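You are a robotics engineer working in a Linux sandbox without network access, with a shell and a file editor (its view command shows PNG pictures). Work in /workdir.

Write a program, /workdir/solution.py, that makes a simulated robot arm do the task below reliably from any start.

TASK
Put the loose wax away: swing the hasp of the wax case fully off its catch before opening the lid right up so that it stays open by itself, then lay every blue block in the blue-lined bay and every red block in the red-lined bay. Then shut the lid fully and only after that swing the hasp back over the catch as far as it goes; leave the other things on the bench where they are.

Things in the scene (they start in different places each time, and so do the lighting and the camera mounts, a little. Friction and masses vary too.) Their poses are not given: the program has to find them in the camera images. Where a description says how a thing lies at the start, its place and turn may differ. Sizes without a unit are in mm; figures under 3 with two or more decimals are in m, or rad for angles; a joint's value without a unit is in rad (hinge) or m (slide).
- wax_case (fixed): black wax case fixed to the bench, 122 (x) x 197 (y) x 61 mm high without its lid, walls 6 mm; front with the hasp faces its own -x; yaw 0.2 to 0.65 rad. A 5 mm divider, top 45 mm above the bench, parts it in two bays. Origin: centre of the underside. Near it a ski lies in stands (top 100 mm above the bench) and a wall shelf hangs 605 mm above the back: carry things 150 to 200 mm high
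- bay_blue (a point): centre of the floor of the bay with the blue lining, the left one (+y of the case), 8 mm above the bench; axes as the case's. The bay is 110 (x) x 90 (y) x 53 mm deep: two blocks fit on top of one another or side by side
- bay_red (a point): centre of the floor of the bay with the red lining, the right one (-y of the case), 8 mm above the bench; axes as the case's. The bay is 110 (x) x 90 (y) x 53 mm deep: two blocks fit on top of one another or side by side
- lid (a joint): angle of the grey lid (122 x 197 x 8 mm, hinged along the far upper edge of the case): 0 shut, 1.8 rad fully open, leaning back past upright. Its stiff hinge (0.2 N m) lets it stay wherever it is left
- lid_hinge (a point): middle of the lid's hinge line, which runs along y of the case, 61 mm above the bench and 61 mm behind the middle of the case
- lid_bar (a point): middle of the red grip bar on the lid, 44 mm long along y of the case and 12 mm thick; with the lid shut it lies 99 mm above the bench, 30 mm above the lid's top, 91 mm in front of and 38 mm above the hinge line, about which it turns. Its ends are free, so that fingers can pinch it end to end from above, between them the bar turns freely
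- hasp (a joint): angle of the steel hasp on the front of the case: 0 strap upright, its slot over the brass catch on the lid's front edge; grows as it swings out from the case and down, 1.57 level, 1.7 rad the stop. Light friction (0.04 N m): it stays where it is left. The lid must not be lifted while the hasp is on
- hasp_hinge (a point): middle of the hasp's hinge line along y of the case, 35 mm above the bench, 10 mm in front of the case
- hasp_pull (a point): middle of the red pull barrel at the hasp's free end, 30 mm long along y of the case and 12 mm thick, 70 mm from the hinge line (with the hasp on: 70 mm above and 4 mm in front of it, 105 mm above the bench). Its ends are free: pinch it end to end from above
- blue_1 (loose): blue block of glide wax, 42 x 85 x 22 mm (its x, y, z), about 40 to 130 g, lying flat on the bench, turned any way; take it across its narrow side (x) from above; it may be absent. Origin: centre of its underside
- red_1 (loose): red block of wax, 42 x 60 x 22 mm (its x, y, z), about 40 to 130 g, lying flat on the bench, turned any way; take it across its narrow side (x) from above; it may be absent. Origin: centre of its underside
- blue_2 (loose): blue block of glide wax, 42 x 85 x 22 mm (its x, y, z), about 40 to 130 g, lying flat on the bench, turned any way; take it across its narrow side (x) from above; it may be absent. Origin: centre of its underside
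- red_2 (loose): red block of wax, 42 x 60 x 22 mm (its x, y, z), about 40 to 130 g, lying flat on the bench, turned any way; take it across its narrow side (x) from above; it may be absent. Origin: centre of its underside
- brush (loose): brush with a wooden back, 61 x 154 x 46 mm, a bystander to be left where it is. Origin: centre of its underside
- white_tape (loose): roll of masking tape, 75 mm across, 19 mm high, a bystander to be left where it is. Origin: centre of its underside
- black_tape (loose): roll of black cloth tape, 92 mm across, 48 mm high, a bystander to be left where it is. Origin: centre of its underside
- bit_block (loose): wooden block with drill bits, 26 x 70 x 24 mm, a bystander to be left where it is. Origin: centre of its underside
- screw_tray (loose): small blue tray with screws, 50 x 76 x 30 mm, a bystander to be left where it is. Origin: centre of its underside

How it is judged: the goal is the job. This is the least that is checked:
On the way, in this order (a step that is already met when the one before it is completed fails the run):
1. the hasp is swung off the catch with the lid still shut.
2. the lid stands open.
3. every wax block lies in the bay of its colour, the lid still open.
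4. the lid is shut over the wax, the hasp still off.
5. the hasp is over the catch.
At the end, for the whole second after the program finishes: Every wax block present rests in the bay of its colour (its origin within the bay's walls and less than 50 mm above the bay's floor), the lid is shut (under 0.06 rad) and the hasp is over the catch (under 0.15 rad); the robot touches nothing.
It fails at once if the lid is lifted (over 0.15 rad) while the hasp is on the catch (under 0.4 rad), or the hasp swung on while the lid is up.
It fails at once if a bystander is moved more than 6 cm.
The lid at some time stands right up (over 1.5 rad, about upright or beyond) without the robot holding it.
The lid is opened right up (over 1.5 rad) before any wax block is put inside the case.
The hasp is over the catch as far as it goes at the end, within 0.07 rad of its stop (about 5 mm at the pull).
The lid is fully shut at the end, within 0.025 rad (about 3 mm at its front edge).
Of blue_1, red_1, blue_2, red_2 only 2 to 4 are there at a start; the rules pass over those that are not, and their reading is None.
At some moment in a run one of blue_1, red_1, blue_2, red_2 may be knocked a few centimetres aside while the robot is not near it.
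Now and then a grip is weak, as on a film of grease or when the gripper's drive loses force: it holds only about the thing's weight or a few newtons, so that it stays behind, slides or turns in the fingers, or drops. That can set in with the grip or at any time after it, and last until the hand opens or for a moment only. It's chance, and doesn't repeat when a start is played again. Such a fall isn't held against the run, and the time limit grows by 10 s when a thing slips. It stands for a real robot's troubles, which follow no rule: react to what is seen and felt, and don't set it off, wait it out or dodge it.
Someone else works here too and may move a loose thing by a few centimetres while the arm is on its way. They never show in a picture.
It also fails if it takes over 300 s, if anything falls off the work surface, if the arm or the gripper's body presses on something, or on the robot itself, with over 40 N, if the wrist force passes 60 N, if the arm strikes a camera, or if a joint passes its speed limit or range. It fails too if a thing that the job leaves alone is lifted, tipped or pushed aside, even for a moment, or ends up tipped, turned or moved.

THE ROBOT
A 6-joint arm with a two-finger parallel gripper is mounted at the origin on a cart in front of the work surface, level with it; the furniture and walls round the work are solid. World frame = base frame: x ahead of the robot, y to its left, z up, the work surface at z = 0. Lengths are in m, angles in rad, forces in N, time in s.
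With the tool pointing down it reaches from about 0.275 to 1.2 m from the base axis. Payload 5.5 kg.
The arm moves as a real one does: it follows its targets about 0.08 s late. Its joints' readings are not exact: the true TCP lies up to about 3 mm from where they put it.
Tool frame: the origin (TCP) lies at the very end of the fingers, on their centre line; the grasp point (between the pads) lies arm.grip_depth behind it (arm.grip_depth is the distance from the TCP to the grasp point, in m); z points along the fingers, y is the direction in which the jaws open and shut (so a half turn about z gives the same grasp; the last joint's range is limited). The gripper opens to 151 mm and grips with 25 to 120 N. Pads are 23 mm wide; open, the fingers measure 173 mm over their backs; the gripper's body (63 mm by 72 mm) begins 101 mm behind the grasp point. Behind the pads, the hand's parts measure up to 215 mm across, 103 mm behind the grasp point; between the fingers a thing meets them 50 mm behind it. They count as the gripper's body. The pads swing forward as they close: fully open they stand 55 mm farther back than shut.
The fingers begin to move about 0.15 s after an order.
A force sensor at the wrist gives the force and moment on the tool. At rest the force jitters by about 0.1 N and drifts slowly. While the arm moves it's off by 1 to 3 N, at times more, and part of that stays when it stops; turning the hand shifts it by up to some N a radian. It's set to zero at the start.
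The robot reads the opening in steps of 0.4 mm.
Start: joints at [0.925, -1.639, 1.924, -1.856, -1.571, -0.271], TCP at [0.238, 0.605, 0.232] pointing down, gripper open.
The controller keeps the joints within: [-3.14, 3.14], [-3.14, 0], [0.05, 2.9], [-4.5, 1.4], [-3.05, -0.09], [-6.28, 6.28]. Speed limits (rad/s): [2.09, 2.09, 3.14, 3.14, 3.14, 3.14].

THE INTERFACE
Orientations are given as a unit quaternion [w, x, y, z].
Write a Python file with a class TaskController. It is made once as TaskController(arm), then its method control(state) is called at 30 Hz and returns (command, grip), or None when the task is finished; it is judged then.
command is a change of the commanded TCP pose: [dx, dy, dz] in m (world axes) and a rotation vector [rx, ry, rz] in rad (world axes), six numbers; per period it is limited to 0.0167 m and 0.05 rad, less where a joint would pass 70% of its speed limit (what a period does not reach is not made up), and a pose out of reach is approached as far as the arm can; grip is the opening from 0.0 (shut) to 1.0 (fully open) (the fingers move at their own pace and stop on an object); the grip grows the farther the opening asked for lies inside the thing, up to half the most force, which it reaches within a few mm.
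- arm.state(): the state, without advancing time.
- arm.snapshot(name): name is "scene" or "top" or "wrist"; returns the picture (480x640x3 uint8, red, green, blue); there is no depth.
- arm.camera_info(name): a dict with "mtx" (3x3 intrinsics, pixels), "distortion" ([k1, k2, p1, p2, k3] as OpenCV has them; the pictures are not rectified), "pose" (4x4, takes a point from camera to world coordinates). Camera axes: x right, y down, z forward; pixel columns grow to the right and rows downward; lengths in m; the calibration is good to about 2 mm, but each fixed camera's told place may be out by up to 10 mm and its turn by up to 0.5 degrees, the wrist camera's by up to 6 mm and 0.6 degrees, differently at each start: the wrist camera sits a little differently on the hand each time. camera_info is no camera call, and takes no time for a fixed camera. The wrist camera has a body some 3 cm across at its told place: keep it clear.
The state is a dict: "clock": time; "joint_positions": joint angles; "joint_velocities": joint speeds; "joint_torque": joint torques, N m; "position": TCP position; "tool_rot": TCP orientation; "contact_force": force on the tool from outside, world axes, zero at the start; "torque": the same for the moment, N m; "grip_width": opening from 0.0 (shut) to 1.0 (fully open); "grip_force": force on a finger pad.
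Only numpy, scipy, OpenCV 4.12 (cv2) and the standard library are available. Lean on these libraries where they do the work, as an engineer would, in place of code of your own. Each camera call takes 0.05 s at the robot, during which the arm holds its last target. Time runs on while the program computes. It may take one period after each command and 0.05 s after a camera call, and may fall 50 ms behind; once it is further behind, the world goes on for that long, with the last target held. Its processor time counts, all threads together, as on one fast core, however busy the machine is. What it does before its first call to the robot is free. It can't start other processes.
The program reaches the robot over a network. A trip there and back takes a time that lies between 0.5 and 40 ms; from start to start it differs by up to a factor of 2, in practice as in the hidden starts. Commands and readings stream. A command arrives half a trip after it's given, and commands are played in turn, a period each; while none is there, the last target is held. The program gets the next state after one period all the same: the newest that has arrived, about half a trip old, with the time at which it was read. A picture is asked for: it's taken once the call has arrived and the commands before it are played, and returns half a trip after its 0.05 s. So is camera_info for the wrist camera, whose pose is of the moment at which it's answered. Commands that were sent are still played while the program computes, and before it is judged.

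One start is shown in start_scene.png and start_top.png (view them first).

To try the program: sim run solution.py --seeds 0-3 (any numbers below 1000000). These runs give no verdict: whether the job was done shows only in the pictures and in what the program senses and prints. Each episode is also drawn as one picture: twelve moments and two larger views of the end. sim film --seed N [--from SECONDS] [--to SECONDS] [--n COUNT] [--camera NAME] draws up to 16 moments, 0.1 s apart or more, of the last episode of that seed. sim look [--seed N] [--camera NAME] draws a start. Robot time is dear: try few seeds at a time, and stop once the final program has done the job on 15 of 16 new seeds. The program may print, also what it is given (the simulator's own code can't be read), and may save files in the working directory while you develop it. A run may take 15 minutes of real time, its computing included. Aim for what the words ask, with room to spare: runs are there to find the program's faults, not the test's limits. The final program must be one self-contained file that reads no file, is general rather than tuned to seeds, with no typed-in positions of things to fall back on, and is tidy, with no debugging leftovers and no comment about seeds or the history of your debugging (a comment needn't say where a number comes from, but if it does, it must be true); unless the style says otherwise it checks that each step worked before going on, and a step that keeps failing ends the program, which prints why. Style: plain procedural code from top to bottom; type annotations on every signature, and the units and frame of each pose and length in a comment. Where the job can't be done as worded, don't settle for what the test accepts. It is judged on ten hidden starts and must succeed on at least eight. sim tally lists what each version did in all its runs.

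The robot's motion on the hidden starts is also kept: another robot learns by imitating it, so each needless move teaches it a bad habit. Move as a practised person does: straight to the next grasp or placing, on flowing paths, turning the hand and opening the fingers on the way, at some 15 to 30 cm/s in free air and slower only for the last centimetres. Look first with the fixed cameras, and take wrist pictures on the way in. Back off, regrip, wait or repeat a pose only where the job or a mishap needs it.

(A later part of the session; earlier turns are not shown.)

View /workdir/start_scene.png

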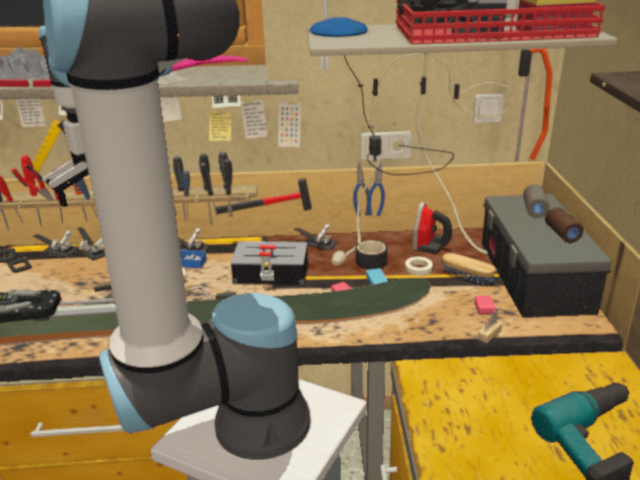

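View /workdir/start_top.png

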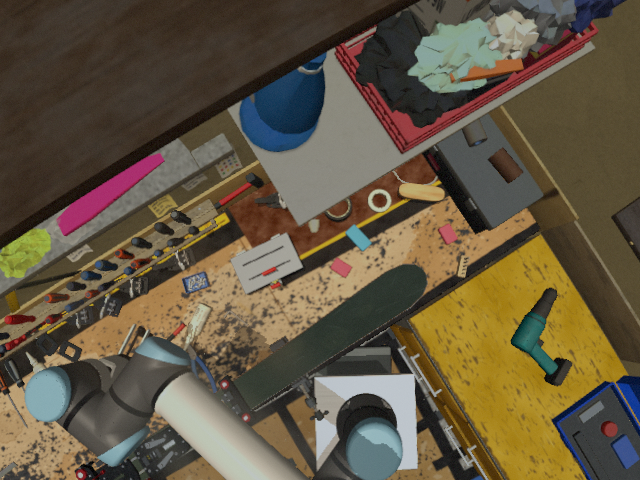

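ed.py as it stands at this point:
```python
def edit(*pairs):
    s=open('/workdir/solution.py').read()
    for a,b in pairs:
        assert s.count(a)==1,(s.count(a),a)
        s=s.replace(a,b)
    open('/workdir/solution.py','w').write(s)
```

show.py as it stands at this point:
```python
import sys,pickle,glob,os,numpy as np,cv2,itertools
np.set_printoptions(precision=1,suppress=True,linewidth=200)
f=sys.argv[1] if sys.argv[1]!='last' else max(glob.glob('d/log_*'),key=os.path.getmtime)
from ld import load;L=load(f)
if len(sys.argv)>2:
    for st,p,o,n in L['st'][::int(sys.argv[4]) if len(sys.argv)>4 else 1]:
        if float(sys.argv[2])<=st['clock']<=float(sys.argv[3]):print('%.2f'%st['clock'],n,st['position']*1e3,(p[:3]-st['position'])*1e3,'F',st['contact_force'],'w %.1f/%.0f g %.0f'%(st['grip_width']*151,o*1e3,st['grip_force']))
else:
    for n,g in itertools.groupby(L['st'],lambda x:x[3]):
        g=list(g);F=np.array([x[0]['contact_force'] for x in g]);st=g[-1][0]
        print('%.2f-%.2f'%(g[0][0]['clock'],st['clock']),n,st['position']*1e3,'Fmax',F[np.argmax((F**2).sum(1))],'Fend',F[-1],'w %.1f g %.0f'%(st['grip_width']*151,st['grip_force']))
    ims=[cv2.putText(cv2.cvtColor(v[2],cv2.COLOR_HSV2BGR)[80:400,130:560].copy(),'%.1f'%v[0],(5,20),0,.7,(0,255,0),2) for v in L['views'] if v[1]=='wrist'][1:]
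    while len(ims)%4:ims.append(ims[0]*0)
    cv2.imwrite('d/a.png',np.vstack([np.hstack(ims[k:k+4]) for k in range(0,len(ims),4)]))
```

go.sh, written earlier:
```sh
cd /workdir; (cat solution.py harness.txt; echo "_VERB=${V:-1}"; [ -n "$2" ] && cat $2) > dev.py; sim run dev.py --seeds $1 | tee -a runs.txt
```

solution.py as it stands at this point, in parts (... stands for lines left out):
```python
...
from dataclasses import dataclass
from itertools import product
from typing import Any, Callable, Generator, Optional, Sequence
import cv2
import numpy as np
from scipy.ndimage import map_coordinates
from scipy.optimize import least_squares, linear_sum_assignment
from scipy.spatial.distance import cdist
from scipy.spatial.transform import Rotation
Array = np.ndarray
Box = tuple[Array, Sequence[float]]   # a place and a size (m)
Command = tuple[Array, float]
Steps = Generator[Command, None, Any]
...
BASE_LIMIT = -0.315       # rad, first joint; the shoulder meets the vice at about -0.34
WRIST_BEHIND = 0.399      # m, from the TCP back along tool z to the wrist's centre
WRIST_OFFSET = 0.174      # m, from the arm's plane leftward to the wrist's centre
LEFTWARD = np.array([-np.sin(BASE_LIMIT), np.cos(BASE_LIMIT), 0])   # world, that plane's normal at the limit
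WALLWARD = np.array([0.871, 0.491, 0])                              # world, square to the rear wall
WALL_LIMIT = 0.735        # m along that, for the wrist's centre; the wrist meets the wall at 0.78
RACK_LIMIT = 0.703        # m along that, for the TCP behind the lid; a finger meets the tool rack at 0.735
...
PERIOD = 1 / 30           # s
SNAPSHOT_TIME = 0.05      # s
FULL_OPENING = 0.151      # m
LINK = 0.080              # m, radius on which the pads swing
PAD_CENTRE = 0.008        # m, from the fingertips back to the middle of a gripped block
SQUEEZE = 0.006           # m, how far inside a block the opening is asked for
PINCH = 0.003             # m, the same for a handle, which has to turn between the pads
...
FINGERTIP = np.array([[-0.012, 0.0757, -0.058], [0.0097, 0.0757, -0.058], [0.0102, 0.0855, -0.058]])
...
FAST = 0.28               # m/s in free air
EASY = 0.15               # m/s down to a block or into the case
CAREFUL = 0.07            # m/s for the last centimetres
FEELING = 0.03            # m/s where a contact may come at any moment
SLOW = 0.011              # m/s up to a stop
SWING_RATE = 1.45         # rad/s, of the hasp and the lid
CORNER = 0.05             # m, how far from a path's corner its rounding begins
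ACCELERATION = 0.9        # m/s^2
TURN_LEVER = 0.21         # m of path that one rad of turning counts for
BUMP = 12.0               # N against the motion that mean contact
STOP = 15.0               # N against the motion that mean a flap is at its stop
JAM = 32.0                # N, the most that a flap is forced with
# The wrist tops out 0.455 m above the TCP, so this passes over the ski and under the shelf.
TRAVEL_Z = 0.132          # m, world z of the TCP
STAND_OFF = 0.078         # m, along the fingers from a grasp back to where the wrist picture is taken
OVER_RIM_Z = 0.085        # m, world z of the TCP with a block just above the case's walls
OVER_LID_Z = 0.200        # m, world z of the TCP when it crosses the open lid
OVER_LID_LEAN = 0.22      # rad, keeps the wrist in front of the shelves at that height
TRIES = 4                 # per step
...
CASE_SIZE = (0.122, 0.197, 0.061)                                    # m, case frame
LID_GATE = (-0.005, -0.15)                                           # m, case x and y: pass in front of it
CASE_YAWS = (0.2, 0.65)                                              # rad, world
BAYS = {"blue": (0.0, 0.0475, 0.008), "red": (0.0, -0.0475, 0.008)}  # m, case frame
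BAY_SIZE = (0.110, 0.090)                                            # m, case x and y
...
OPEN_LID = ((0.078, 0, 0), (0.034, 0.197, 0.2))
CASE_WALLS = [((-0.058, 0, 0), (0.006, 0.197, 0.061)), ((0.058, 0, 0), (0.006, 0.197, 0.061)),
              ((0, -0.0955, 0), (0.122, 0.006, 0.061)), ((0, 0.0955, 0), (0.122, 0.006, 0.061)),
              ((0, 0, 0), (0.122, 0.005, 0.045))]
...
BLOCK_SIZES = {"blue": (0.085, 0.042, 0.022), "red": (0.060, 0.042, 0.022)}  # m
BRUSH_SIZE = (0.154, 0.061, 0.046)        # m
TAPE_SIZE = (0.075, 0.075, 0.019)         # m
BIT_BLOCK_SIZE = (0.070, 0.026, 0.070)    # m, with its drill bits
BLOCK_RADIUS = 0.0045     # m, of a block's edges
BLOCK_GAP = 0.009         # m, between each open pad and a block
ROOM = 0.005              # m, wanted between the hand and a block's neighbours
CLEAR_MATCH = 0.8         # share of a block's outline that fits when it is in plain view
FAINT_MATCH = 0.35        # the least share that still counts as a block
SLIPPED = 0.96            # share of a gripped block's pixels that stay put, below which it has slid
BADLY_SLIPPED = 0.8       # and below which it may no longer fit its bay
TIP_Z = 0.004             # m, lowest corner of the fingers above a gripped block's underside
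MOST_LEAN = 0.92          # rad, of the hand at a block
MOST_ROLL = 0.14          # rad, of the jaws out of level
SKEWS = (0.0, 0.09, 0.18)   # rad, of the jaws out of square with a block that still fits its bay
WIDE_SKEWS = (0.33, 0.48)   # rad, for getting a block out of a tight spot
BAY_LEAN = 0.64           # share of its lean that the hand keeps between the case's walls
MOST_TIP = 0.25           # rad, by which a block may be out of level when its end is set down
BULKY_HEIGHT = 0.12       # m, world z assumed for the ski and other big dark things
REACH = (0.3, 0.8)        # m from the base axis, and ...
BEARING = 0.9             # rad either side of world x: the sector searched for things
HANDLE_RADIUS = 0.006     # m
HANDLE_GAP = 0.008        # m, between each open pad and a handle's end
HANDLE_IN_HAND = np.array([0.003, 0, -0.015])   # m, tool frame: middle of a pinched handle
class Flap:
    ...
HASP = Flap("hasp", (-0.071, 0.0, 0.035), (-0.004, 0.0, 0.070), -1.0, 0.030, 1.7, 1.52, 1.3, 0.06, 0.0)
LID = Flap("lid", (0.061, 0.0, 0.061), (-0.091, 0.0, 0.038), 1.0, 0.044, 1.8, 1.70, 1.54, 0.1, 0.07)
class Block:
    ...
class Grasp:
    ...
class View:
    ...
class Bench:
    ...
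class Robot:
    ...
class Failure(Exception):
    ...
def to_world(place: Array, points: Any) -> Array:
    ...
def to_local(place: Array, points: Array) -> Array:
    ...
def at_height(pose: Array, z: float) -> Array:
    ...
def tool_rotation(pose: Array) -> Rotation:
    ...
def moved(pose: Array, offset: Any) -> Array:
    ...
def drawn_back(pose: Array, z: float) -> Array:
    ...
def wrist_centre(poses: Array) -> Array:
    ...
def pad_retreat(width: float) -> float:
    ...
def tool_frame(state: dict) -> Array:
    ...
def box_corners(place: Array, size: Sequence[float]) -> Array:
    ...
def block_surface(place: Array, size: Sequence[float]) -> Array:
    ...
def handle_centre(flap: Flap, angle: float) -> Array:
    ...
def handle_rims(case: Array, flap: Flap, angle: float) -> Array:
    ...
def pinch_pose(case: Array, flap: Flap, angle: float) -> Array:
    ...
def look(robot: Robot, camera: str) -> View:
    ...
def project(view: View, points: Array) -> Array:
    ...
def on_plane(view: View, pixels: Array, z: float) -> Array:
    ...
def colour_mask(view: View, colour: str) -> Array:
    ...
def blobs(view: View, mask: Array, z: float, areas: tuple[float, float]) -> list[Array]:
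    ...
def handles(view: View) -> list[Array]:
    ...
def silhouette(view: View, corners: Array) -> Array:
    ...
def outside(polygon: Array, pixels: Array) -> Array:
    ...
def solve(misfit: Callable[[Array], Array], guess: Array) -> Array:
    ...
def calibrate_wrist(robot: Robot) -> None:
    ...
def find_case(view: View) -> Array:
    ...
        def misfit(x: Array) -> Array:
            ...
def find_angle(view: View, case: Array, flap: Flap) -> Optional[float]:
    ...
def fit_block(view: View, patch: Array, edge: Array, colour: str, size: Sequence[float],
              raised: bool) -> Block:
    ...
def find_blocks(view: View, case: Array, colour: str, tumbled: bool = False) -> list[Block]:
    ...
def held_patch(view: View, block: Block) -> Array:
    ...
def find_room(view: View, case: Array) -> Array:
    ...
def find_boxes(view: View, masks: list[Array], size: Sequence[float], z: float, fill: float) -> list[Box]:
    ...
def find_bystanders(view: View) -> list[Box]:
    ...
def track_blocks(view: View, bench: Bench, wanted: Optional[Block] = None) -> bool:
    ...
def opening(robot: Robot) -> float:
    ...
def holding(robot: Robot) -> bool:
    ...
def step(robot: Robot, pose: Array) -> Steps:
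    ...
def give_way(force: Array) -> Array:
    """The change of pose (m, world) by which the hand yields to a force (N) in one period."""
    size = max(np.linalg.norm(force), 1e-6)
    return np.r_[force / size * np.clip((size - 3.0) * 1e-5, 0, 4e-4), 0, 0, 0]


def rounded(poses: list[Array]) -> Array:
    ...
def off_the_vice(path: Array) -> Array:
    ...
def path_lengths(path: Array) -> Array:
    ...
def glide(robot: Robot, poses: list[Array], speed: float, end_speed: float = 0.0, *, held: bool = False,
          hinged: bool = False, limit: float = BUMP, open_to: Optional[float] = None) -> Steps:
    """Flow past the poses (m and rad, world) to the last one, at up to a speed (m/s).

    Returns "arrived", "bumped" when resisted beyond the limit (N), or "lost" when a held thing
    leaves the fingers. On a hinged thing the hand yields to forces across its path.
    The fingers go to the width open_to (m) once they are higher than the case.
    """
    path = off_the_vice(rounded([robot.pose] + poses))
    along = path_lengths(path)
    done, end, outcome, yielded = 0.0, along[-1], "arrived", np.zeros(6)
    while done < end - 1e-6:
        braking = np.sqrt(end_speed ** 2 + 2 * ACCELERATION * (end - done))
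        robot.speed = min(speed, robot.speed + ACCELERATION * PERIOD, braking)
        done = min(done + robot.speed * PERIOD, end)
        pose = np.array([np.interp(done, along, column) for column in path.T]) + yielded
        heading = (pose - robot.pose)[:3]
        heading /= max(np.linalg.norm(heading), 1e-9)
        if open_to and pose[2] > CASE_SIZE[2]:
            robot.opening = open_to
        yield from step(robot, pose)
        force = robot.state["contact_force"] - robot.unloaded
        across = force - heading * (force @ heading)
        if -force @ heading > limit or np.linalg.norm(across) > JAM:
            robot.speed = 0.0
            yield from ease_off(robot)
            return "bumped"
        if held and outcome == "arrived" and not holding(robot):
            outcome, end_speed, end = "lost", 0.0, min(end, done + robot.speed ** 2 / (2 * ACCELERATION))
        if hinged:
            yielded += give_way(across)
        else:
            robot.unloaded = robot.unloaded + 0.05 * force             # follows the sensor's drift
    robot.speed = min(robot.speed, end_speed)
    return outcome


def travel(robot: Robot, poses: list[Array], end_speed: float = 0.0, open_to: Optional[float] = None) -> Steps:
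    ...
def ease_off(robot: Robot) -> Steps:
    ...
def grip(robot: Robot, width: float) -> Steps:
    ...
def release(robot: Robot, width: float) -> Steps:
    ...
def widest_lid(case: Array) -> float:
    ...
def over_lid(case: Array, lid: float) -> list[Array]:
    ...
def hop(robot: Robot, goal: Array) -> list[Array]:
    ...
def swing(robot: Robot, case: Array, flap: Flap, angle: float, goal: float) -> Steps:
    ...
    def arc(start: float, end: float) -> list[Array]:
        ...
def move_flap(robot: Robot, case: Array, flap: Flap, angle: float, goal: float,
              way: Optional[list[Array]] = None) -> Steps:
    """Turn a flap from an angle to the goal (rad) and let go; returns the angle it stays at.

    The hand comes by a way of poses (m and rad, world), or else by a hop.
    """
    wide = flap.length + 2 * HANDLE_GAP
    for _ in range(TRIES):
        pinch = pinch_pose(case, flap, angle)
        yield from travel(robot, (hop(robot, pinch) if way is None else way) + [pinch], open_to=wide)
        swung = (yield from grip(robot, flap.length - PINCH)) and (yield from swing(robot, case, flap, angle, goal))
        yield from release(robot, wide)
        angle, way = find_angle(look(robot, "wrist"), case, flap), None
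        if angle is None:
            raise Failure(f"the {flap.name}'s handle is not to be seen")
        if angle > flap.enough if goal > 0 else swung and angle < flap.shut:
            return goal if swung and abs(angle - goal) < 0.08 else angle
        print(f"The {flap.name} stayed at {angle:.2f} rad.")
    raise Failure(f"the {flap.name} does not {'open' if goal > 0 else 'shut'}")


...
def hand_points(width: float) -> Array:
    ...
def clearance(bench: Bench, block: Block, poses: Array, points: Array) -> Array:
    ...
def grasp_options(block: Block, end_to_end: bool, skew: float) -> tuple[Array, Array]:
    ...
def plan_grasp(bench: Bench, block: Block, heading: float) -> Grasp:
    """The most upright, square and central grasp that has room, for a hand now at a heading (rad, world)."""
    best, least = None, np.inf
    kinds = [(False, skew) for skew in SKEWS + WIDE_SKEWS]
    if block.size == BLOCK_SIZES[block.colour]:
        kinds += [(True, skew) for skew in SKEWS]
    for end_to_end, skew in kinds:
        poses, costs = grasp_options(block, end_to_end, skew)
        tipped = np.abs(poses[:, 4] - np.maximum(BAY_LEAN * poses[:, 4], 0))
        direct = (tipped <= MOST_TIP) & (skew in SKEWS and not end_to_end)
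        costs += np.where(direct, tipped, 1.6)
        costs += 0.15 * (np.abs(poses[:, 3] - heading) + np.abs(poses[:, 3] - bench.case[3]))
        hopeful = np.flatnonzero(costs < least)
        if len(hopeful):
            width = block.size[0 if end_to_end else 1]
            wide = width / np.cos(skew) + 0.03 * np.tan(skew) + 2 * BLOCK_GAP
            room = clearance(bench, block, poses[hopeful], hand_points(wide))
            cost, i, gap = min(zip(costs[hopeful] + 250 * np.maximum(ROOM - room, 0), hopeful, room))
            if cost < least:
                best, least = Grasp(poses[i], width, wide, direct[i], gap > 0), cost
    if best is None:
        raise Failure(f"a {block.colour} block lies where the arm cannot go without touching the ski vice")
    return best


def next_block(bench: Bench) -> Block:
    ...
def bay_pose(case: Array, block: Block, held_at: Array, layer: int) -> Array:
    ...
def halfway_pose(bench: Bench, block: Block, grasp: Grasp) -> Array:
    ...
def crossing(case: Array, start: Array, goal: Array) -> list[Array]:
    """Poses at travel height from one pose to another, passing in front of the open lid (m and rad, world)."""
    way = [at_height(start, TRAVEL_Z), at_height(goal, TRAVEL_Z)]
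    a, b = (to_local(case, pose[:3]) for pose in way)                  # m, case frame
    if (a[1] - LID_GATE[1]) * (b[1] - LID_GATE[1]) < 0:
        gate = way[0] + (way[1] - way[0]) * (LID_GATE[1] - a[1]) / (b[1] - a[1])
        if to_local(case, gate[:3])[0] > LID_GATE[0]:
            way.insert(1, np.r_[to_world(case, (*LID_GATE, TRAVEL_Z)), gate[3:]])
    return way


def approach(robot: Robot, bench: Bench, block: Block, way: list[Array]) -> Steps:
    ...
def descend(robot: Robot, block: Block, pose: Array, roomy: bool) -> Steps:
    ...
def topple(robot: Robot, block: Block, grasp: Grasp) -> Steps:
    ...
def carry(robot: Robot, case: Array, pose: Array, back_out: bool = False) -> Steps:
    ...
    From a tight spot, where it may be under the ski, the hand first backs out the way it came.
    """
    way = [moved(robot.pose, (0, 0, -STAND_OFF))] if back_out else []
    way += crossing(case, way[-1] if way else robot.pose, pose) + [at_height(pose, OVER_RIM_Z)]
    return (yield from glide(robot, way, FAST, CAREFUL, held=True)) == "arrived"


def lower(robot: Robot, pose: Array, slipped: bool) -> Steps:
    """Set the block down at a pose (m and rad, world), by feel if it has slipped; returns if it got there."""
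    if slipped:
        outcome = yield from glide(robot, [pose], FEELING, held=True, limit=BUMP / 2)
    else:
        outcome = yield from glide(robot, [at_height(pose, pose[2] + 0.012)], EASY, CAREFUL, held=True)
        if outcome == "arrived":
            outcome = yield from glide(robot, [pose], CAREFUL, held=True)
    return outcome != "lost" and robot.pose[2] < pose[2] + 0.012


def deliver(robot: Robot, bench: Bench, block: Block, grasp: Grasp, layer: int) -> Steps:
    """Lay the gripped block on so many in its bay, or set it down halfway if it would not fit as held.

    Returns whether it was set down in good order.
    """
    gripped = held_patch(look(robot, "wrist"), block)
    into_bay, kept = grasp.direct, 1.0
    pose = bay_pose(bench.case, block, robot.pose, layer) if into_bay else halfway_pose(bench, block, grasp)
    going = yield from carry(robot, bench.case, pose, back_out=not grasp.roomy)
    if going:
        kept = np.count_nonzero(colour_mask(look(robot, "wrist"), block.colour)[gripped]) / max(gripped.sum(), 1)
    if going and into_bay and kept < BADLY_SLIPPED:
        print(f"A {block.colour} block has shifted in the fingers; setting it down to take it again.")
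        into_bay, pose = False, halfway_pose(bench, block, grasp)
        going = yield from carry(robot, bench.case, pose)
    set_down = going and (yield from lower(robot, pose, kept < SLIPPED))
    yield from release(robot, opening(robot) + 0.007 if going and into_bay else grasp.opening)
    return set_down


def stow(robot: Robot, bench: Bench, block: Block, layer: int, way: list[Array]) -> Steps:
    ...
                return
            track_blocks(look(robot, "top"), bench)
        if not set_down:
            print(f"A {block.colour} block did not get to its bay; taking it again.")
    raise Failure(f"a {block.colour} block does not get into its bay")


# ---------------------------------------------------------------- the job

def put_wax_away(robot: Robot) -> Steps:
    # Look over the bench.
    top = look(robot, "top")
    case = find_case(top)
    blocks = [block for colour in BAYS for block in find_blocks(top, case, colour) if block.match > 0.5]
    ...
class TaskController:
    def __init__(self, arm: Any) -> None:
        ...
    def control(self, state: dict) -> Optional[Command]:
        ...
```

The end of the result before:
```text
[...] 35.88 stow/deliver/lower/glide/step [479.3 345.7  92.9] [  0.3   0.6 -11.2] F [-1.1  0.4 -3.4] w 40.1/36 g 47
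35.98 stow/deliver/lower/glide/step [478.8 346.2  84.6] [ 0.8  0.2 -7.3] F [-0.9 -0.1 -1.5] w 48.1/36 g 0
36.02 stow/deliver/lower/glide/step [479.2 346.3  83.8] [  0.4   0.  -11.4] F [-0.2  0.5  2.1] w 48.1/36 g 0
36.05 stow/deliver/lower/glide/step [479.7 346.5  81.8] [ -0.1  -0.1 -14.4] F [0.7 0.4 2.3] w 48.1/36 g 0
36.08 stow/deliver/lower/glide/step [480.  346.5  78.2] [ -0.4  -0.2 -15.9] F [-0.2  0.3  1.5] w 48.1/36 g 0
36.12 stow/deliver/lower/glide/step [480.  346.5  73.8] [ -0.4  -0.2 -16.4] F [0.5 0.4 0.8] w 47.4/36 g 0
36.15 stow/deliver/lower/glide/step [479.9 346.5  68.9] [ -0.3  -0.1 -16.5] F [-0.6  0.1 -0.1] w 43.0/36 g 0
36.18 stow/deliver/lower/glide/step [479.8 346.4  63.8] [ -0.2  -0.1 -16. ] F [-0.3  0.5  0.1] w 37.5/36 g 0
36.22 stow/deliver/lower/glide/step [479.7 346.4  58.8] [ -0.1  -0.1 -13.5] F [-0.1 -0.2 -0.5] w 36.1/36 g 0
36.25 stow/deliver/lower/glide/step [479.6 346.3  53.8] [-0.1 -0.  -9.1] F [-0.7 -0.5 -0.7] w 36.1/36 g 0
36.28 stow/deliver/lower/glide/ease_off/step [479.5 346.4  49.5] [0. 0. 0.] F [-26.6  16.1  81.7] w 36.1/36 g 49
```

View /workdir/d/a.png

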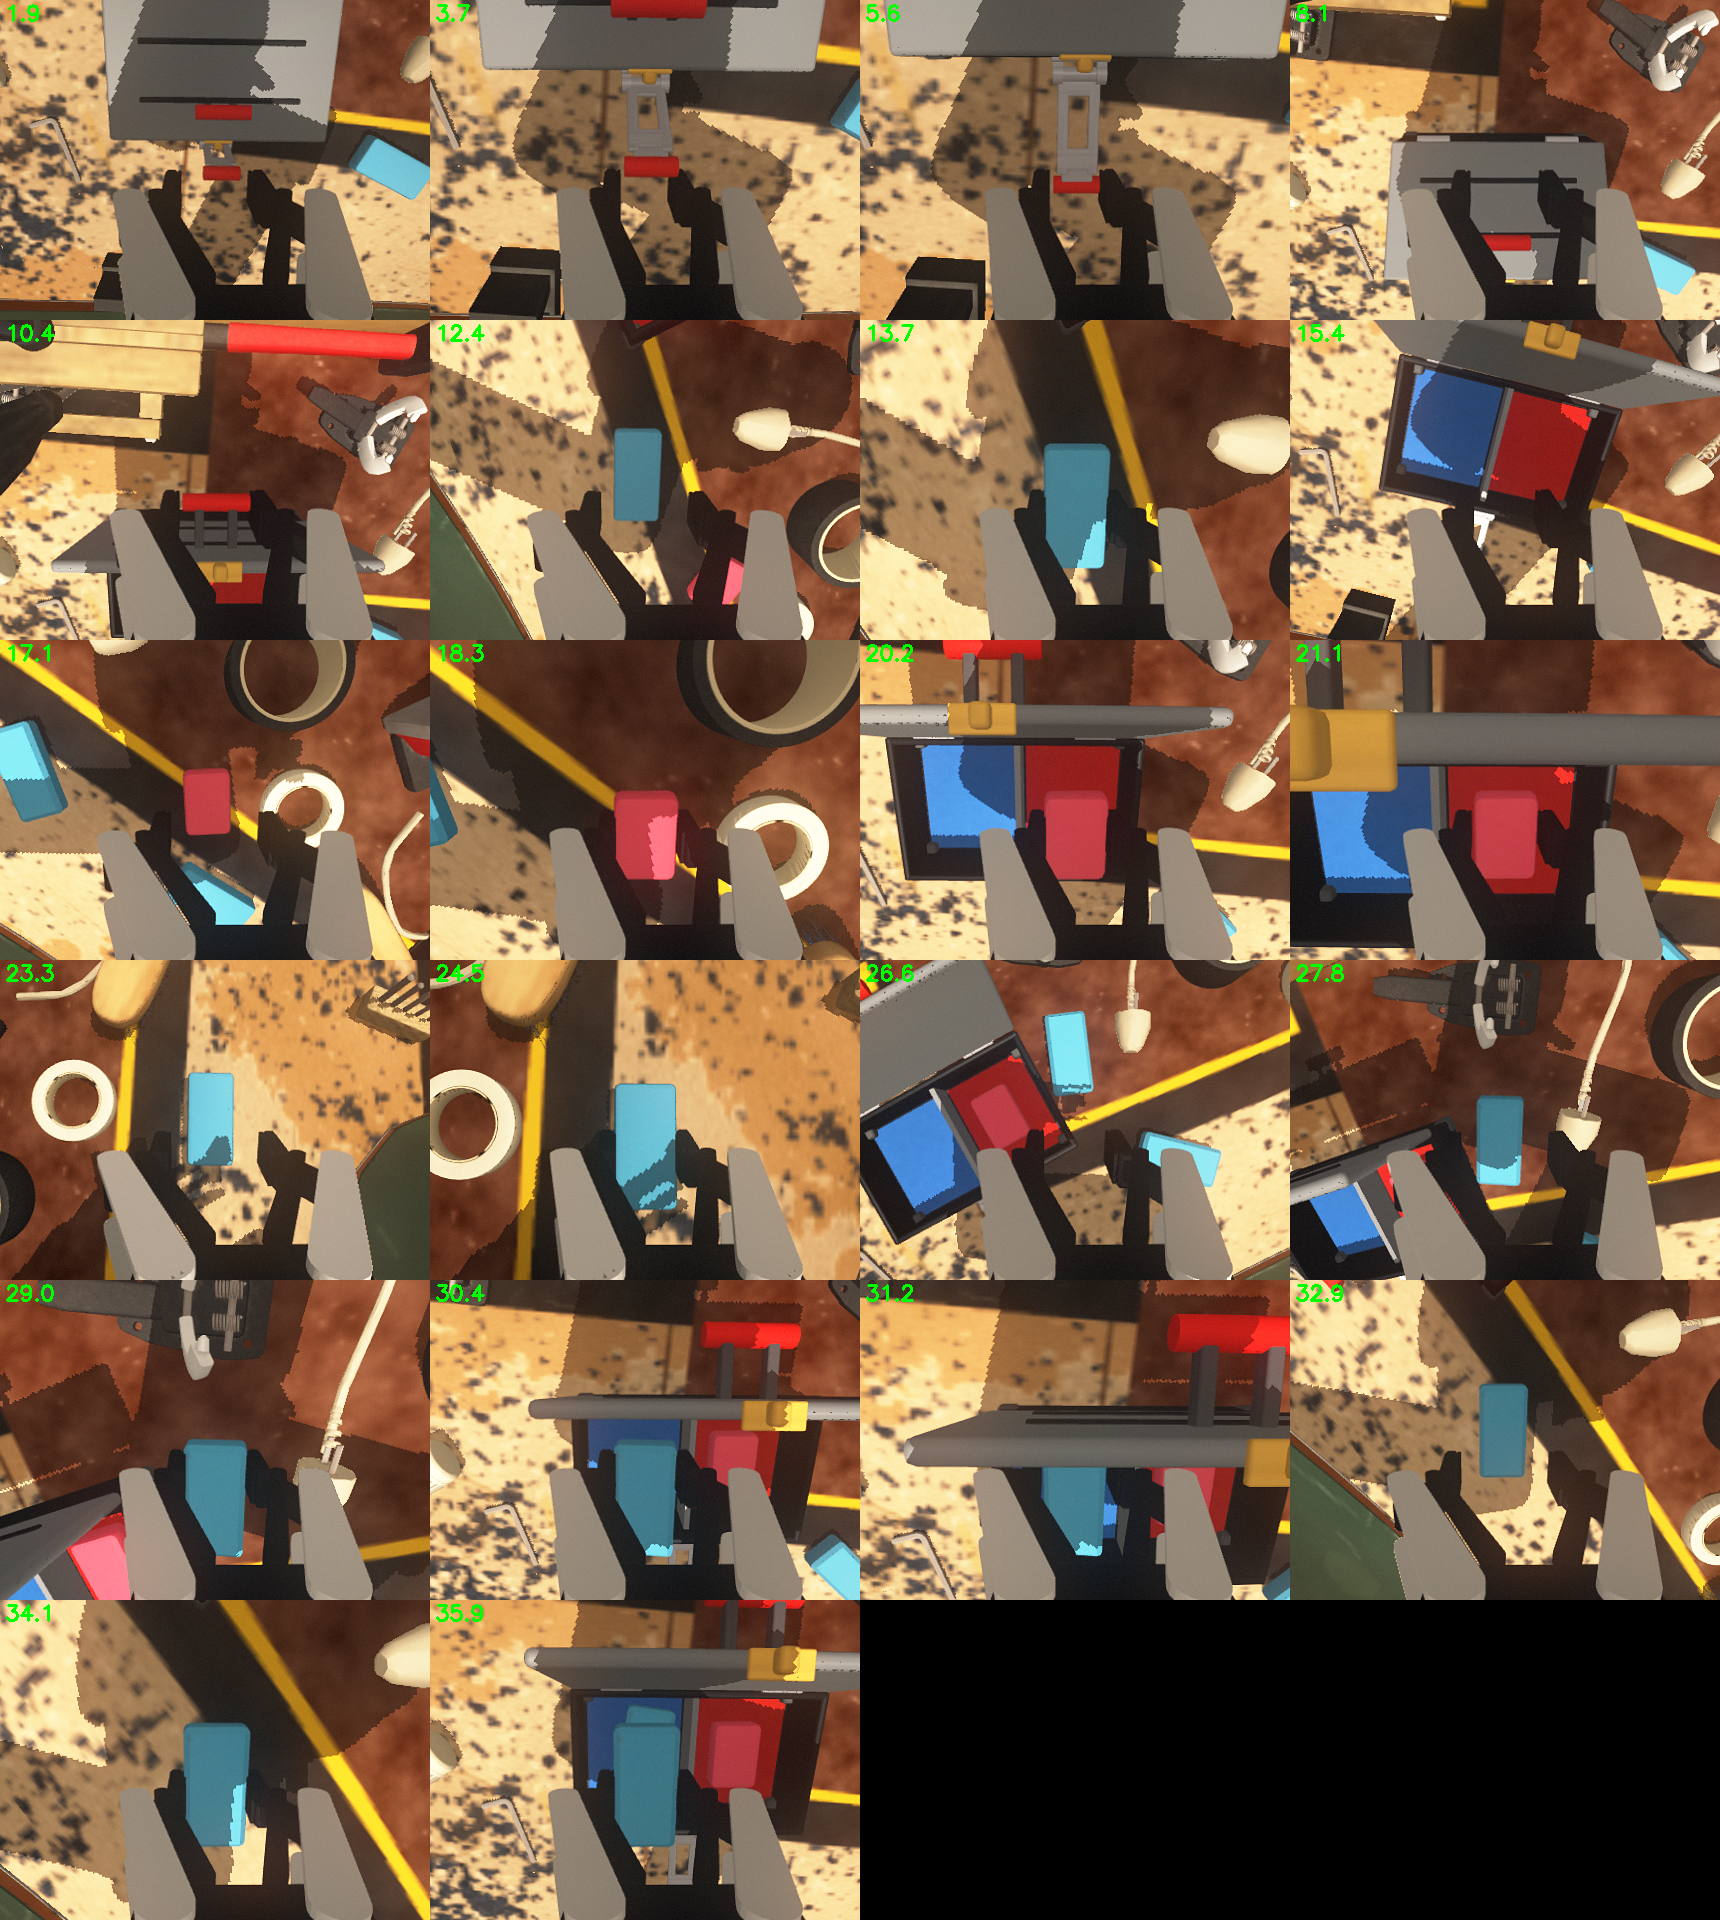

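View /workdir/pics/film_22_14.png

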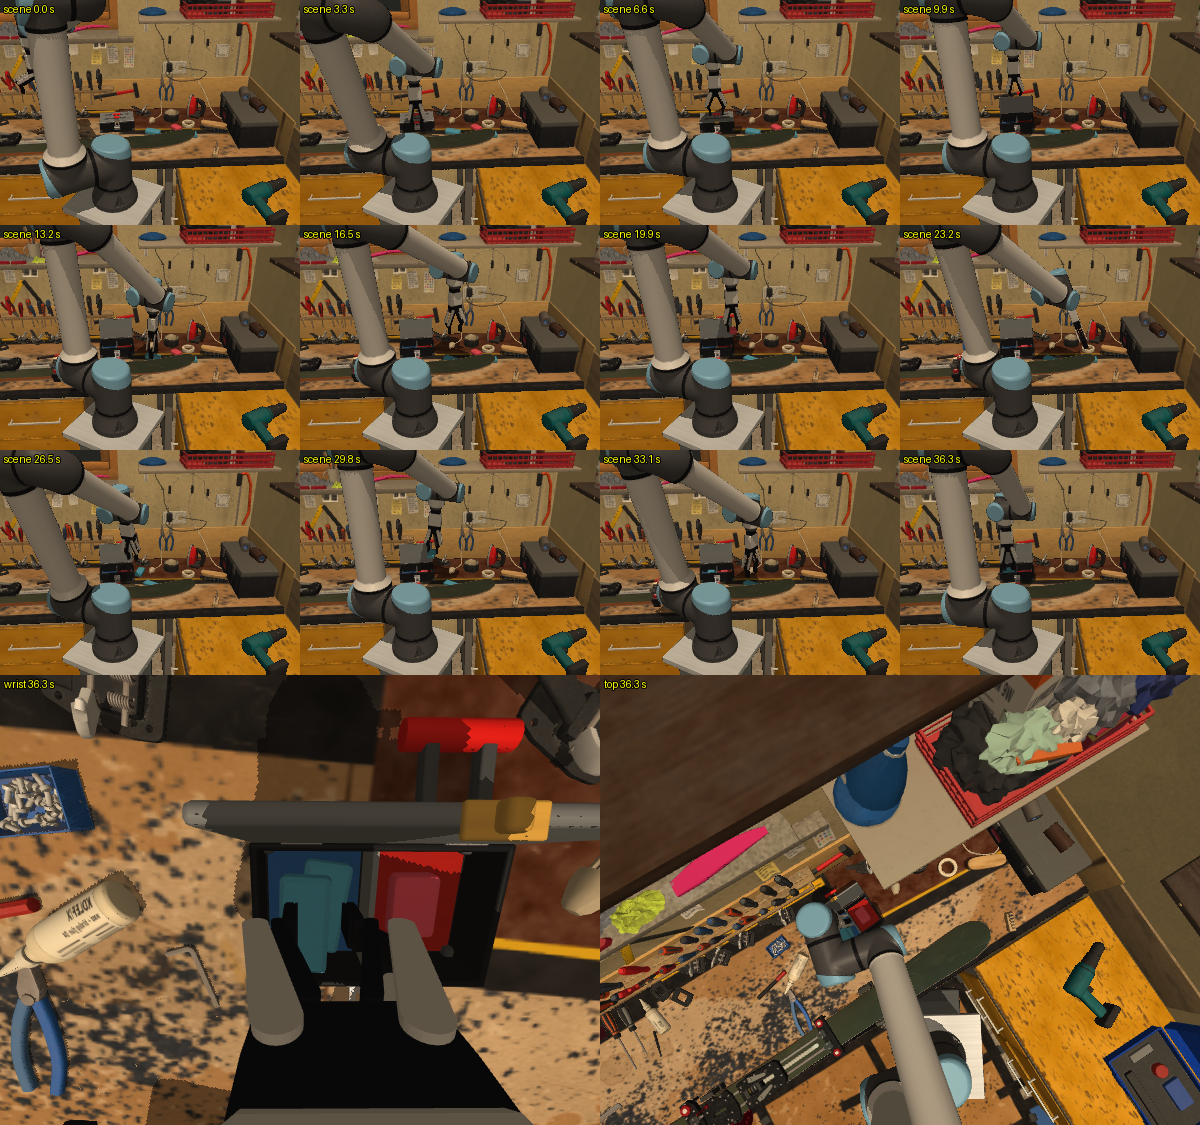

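```bash
cd /workdir; python3 - <<'E'
from ed import edit
s=open('solution.py').read()
a=s.index('def stow(');b=s.index('# ---------------------------------------------------------------- the job')
s=s[:a]+'''def search(robot: Robot, bench: Bench, block: Block, grasp: Grasp) -> Steps:
    """Look for a block that fell on the way; returns True if it is loose, False if it fell into its bay."""
    if track_blocks(look(robot, "wrist"), bench, block):
        return True

    # The hand may be hiding it: go back a little the way it came.
    back = moved(grasp.pose, (0, 0, -STAND_OFF))
    distance = np.linalg.norm((back - robot.pose)[:2])                 # m
    if distance > 0.1:
        back = at_height(robot.pose + (back - robot.pose) * 0.1 / distance, TRAVEL_Z)
    yield from travel(robot, crossing(bench.case, robot.pose, back) + [back])
    view = look(robot, "wrist")
    if track_blocks(view, bench, block):
        return True
    bay = np.r_[to_world(bench.case, BAYS[block.colour]), bench.case[3]]
    if (np.linalg.norm((block.place - bay)[:2]) < 0.07
            and patch_within(view, block.colour, (bay, (*BAY_SIZE, 0.02))).sum() > 500):
        return False
    if track_blocks(look(robot, "top"), bench, block):
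        return True
    raise Failure(f"a {block.colour} block fell and is not to be seen")


def stow(robot: Robot, bench: Bench, block: Block, layer: int, way: list[Array]) -> Steps:
    """Put a block on so many in its bay, setting out by a way of poses (m and rad, world)."""
    for _ in range(TRIES + 2):
        grasp = yield from approach(robot, bench, block, way)
        robot.opening, outcome, way = grasp.opening, "missed", []
        if block.size != BLOCK_SIZES[block.colour]:
            print(f"A {block.colour} block stands on a narrow face; tipping it over.")
            yield from topple(robot, block, grasp)
        elif (yield from descend(robot, block, grasp.pose, grasp.roomy)):
            if (yield from grip(robot, grasp.width - SQUEEZE)):
                outcome = yield from deliver(robot, bench, block, grasp, layer)
                block.place = at_height(robot.pose, 0)[:4]
        block.handled = True

        # See where the block is now.
        if outcome == "missed":
            yield from release(robot, max(grasp.opening, robot.opening))
            yield from travel(robot, [moved(robot.pose, (0, 0, -0.05))])
        elif outcome == "fell":
            print(f"A {block.colour} block slipped out of the fingers.")
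            if not (yield from search(robot, bench, block, grasp)):
                return
        elif not track_blocks(look(robot, "wrist"), bench, block) and outcome == "bay":
            return
    raise Failure(f"a {block.colour} block does not get into its bay")


'''+s[b:]
a=s.index('def lower(');b=s.index('def deliver(')
s=s[:a]+'''def lower(robot: Robot, pose: Array, slipped: bool) -> Steps:
    """Lower the block to a pose (m and rad, world) or until it touches; slowly if it has slipped."""
    if slipped:
        yield from glide(robot, [pose], FEELING, held=True, limit=BUMP / 2)
    elif (yield from glide(robot, [at_height(pose, pose[2] + 0.012)], EASY, CAREFUL, held=True)) == "arrived":
        yield from glide(robot, [pose], CAREFUL, held=True)


'''+s[b:]
open('solution.py','w').write(s)
edit(("    Returns whether it was set down in good order.\n",'    Returns where it was let go: "bay" or "halfway", or else "fell".\n'),
("""    set_down = going and (yield from lower(robot, pose, kept < SLIPPED))
""","""    if going:
        yield from lower(robot, pose, kept < SLIPPED)
"""),("    return set_down\n",'    return "fell" if not going else "bay" if into_bay else "halfway"\n'),
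("""        if -force @ heading > limit or np.linalg.norm(across) > JAM:
            robot.speed = 0.0
            yield from ease_off(robot)
            return "bumped"
        if held and outcome == "arrived" and not holding(robot):
""","""        lost = held and outcome == "arrived" and not holding(robot)
        if -force @ heading > limit or np.linalg.norm(across) > JAM or (lost and speed < FAST):
            robot.speed = 0.0
            yield from ease_off(robot)
            return "lost" if lost else "bumped"
        if lost:                                                       # in free air, brake gently
"""),
("JAM = 32.0","JAM = 27.0"),("* 1e-5, 0, 4e-4)","* 1.4e-5, 0, 6e-4)"),
("""        if angle is None:
            raise""","""        if angle is None:                                              # left behind, under the hand
            yield from travel(robot, hop(robot, pinch))
            angle = find_angle(look(robot, "wrist"), case, flap)
        if angle is None:
            raise"""),
("""    if (a[1] - LID_GATE[1]) * (b[1] - LID_GATE[1]) < 0:
        gate = way[0] + (way[1] - way[0]) * (LID_GATE[1] - a[1]) / (b[1] - a[1])
""","""    if (a[1] + CASE_SIZE[1] / 2) * (b[1] + CASE_SIZE[1] / 2) < 0:
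        gate = way[0] + (way[1] - way[0]) * np.clip((LID_GATE[1] - a[1]) / (b[1] - a[1]), 0, 1)
"""),
("""        direct = (tipped <= MOST_TIP) & (skew in SKEWS and not end_to_end)
""","""        lidward = tool_rotation(poses).inv().apply(poses[:, :3] - block.place[:3])[:, 0]   # m, tool x
        direct = (tipped <= MOST_TIP) & (lidward < 0.02 + 0.1 * np.maximum(poses[:, 4], 0))
        direct &= skew in SKEWS and not end_to_end
"""),
("""        poses, costs = grasp_options(block, end_to_end, skew)
""","""        poses, costs = grasp_options(block, end_to_end, skew)
        if not len(poses):
            continue
"""),
)
E
cat > side.txt <<'E'
_hp=halfway_pose; _N=[0]
def halfway_pose(bench,block,grasp):
    p=_hp(bench,block,grasp); _N[0]+=1
    if _N[0]==1: p=p+(0.02,-0.03,0.012,np.pi,-1.35,-p[5])
    return p
E
V=0 bash go.sh 14 drop.txt; V=0 bash go.sh 13 side.txt; python3 show.py last | tail -32 | cut -c1-150
```

View /workdir/d/a.png

```text
seed 14: ran (38.18 s, 0.12 s of it while the program computed)
  peaks (forces smoothed over 0.04 s; joint_speed as a share of its limit): {'wrist_N': 14.96, 'joint_speed': 0.55}
  printed:
    /workdir/d/log_21041715021.pkl
    0.01 find_case [0.5031 0.32   0.     0.59  ]
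    1.88 find_case [0.5036 0.31   0.     0.5839]
    2.94 FORCED HANDLE SLIP
    3.61 find_angle ('hasp', 0.59)
    The hasp stayed at 0.59 rad.
    5.47 find_angle ('hasp', 1.45)
    7.17 FORCED HANDLE SLIP
    7.88 find_angle ('lid', 0.45)
    The lid stayed at 0.45 rad.
    10.07 find_angle ('lid', 1.7)
    14.16 FORCED DROP
    A blue block slipped out of the fingers.
    25.07 FORCED DROP
    A red block slipped out of the fingers.
    35.27 FORCED DROP
    A blue block slipped out of the fingers.
    Traceback (most recent call last):
      File "/workdir/dev.py", line 1073, in control
        try: r=_T.control(s,st)
               ~~~~~~~~~~^^^^^^
      File "/workdir/dev.py", line 1036, in control
        return next(self.steps, None)
      File "/workdir/dev.py", line 1012, in put_wax_away
        yield from stow(robot, bench, block, layers[block.colour], way)
      File "/workdir/dev.py", line 971, in stow
        if not (yield from search(robot, bench, block, grasp)):
                ^^^^^^^^^^^^^^^^^^^^^^^^^^^^^^^^^^^^^^^^^^^^^
      File "/workdir/dev.py", line 944, in search
        and patch_within(view, block.colour, (bay, (*BAY_SIZE, 0.02))).sum() > 500):
            ^^^^^^^^^^^^
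    NameError: name 'patch_within' is not defined
seed 14 drawn, picture: /workdir/pics/film_23_14.png
1 run
seed 13: ran (45.12 s, 0.19 s of it while the program computed)
  peaks (forces smoothed over 0.04 s; joint_speed as a share of its limit): {'wrist_N': 42.62, 'joint_speed': 0.52}; upsets: ['blue_1 was moved 32 mm at 8.3 s']
  printed:
    /workdir/d/log_21102891886.pkl
    0.00 find_case [0.4826 0.3319 0.     0.3226]
    1.72 find_case [0.4711 0.3233 0.     0.3117]
    3.84 find_angle ('hasp', 1.49)
    6.72 find_angle ('lid', 1.67)
    25.68 halfway_pose [ 0.469  0.07   0.007 -1.259  0.76   0.   ]
    A red block stands on a narrow face; tipping it over.
    A red block stands on a narrow face; tipping it over.
    A red block stands on a narrow face; tipping it over.
    A red block stands on a narrow face; tipping it over.
    A red block stands on a narrow face; tipping it over.
    Giving up: a red block does not get into its bay.
seed 13 drawn, picture: /workdir/pics/film_24_13.png
1 run
25.32-25.65 stow/grip/step [ 516.3 -240.1    7.4] Fmax [7.6 0.1 3.6] Fend [ 5.2 -0.4  4.6] w 58.0 g 64
25.68-29.70 stow/deliver/carry/glide/step [488.4  39.3  96.6] Fmax [ 8.7 -2.3 -2.3] Fend [-1.5  0.9 -0.9] w 58.0 g 64
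29.73-30.36 stow/deliver/lower/glide/step [488.4  40.4  23.8] Fmax [-1.2  1.6 -1.7] Fend [-0.   0.2 -0.9] w 58.0 g 64
30.39-30.56 stow/deliver/release/step [488.3  40.3  18.8] Fmax [ 0.3  0.4 -2.7] Fend [ 0.1  0.5 -0.9] w 59.4 g 20
30.59-32.48 stow/approach/travel/glide/step [487.3  46.   99.4] Fmax [-3.1  0.9 -0.8] Fend [ 0.2  0.8 -1.6] w 40.1 g 0
32.51-33.43 stow/topple/descend/glide/step [475.   76.   21.6] Fmax [1.7 2.9 1.6] Fend [ 0.9  1.1 -0.2] w 99.9 g 0
33.47-33.93 stow/topple/glide/step [467.9 101.3  17.2] Fmax [ 2.2  1.7 -0.9] Fend [1.2 1.4 0.3] w 99.9 g 0
33.97-33.97 stow/release/step [467.3 103.5  17.2] Fmax [1.4 2.4 0.1] Fend [1.4 2.4 0.1] w 99.9 g 0
34.00-34.40 stow/travel/glide/step [466.7 106.8  61.4] Fmax [ 2.5  0.9 -2. ] Fend [1.8 1.  2.3] w 99.9 g 0
34.43-34.87 stow/approach/travel/glide/step [480.5  57.1  81.3] Fmax [0.1 4.8 0.5] Fend [1.8 0.  0. ] w 56.1 g 0
34.90-35.92 stow/topple/descend/glide/step [468.2  97.1  20.1] Fmax [ 1.5  3.3 -0.5] Fend [ 0.8  1.3 -0. ] w 99.9 g 0
35.95-36.42 stow/topple/glide/step [461.  122.4  15.6] Fmax [ 1.4  0.4 -2.9] Fend [1.3 1.5 0. ] w 99.9 g 0
36.45-36.45 stow/release/step [460.3 124.7  15.6] Fmax [ 1.8  2.1 -0.3] Fend [ 1.8  2.1 -0.3] w 99.9 g 0
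36.48-36.88 stow/travel/glide/step [459.8 127.9  59.8] Fmax [ 1.3  3.2 -0.5] Fend [1.7 1.6 0.6] w 99.9 g 0
36.92-37.35 stow/approach/travel/glide/step [473.8  78.3  79.8] Fmax [0.6 4.2 0.3] Fend [ 1.8 -0.4 -0.3] w 56.1 g 0
37.38-38.41 stow/topple/descend/glide/step [462.6 118.1  21.5] Fmax [0.3 3.9 1.8] Fend [ 1.4  0.9 -0.3] w 99.9 g 0
38.44-38.91 stow/topple/glide/step [455.3 143.4  17. ] Fmax [2.2 1.3 0. ] Fend [2.2 1.3 0. ] w 99.9 g 0
38.94-38.94 stow/release/step [454.6 145.6  17. ] Fmax [1.6 2.  0.2] Fend [1.6 2.  0.2] w 99.9 g 0
38.98-39.38 stow/travel/glide/step [454.1 148.9  61.2] Fmax [ 2.   1.8 -2.1] Fend [1.3 2.1 0.9] w 99.9 g 0
39.41-39.84 stow/approach/travel/glide/step [468.3  99.3  81.2] Fmax [ 1.3  5.2 -0.2] Fend [ 1.3 -0.7 -0.5] w 56.1 g 0
39.88-40.89 stow/topple/descend/glide/step [455.4 139.2  19.3] Fmax [ 1.2  4.2 -0.9] Fend [1.9 1.6 0.4] w 99.9 g 0
40.92-41.23 stow/topple/glide/step [451.4 153.2  14.8] Fmax [ 4.1 -8.9 -1.2] Fend [ 4.1 -8.9 -1.2] w 99.9 g 4
41.26-41.26 stow/topple/glide/ease_off/step [451.2 154.3  15.1] Fmax [  9.4 -38.5  -3.3] Fend [  9.4 -38.5  -3.3] w 99.9 g 16
41.29-41.29 stow/release/step [451.2 154.7  15.4] Fmax [ 11.3 -51.8  -5.5] Fend [ 11.3 -51.8  -5.5] w 99.9 g 23
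41.33-41.73 stow/travel/glide/step [451.6 154.3  59.3] Fmax [  6.1 -29.8  -6.2] Fend [1.6 1.7 1.1] w 99.9 g 0
41.76-42.12 stow/approach/travel/glide/step [461.2 120.4  78.7] Fmax [ 0.7  4.2 -0.8] Fend [ 1.1  0.6 -0.8] w 67.1 g 0
42.16-43.05 stow/topple/descend/glide/step [454.7 144.2  22.6] Fmax [1.4 4.3 0.4] Fend [1.  2.2 0.2] w 99.9 g 0
43.08-43.28 stow/topple/glide/step [452.6 151.5  18.1] Fmax [ 1.6  2.1 -0.7] Fend [1.1 2.  0.2] w 99.9 g 0
43.32-43.32 stow/topple/glide/ease_off/step [452.1 153.3  18.2] Fmax [  8.  -24.   -1.8] Fend [  8.  -24.   -1.8] w 99.9 g 10
43.35-43.35 stow/release/step [452.1 153.9  18.5] Fmax [  9.1 -39.8  -4.3] Fend [  9.1 -39.8  -4.3] w 99.9 g 18
43.38-43.78 stow/travel/glide/step [452.5 153.3  62.3] Fmax [  5.8 -23.7  -4.6] Fend [1.8 1.1 2.2] w 99.9 g 0
43.82-43.82  [452.7 153.3  65.8] Fmax [1.1 1.  2.2] Fend [1.1 1.  2.2] w 99.9 g 0
```

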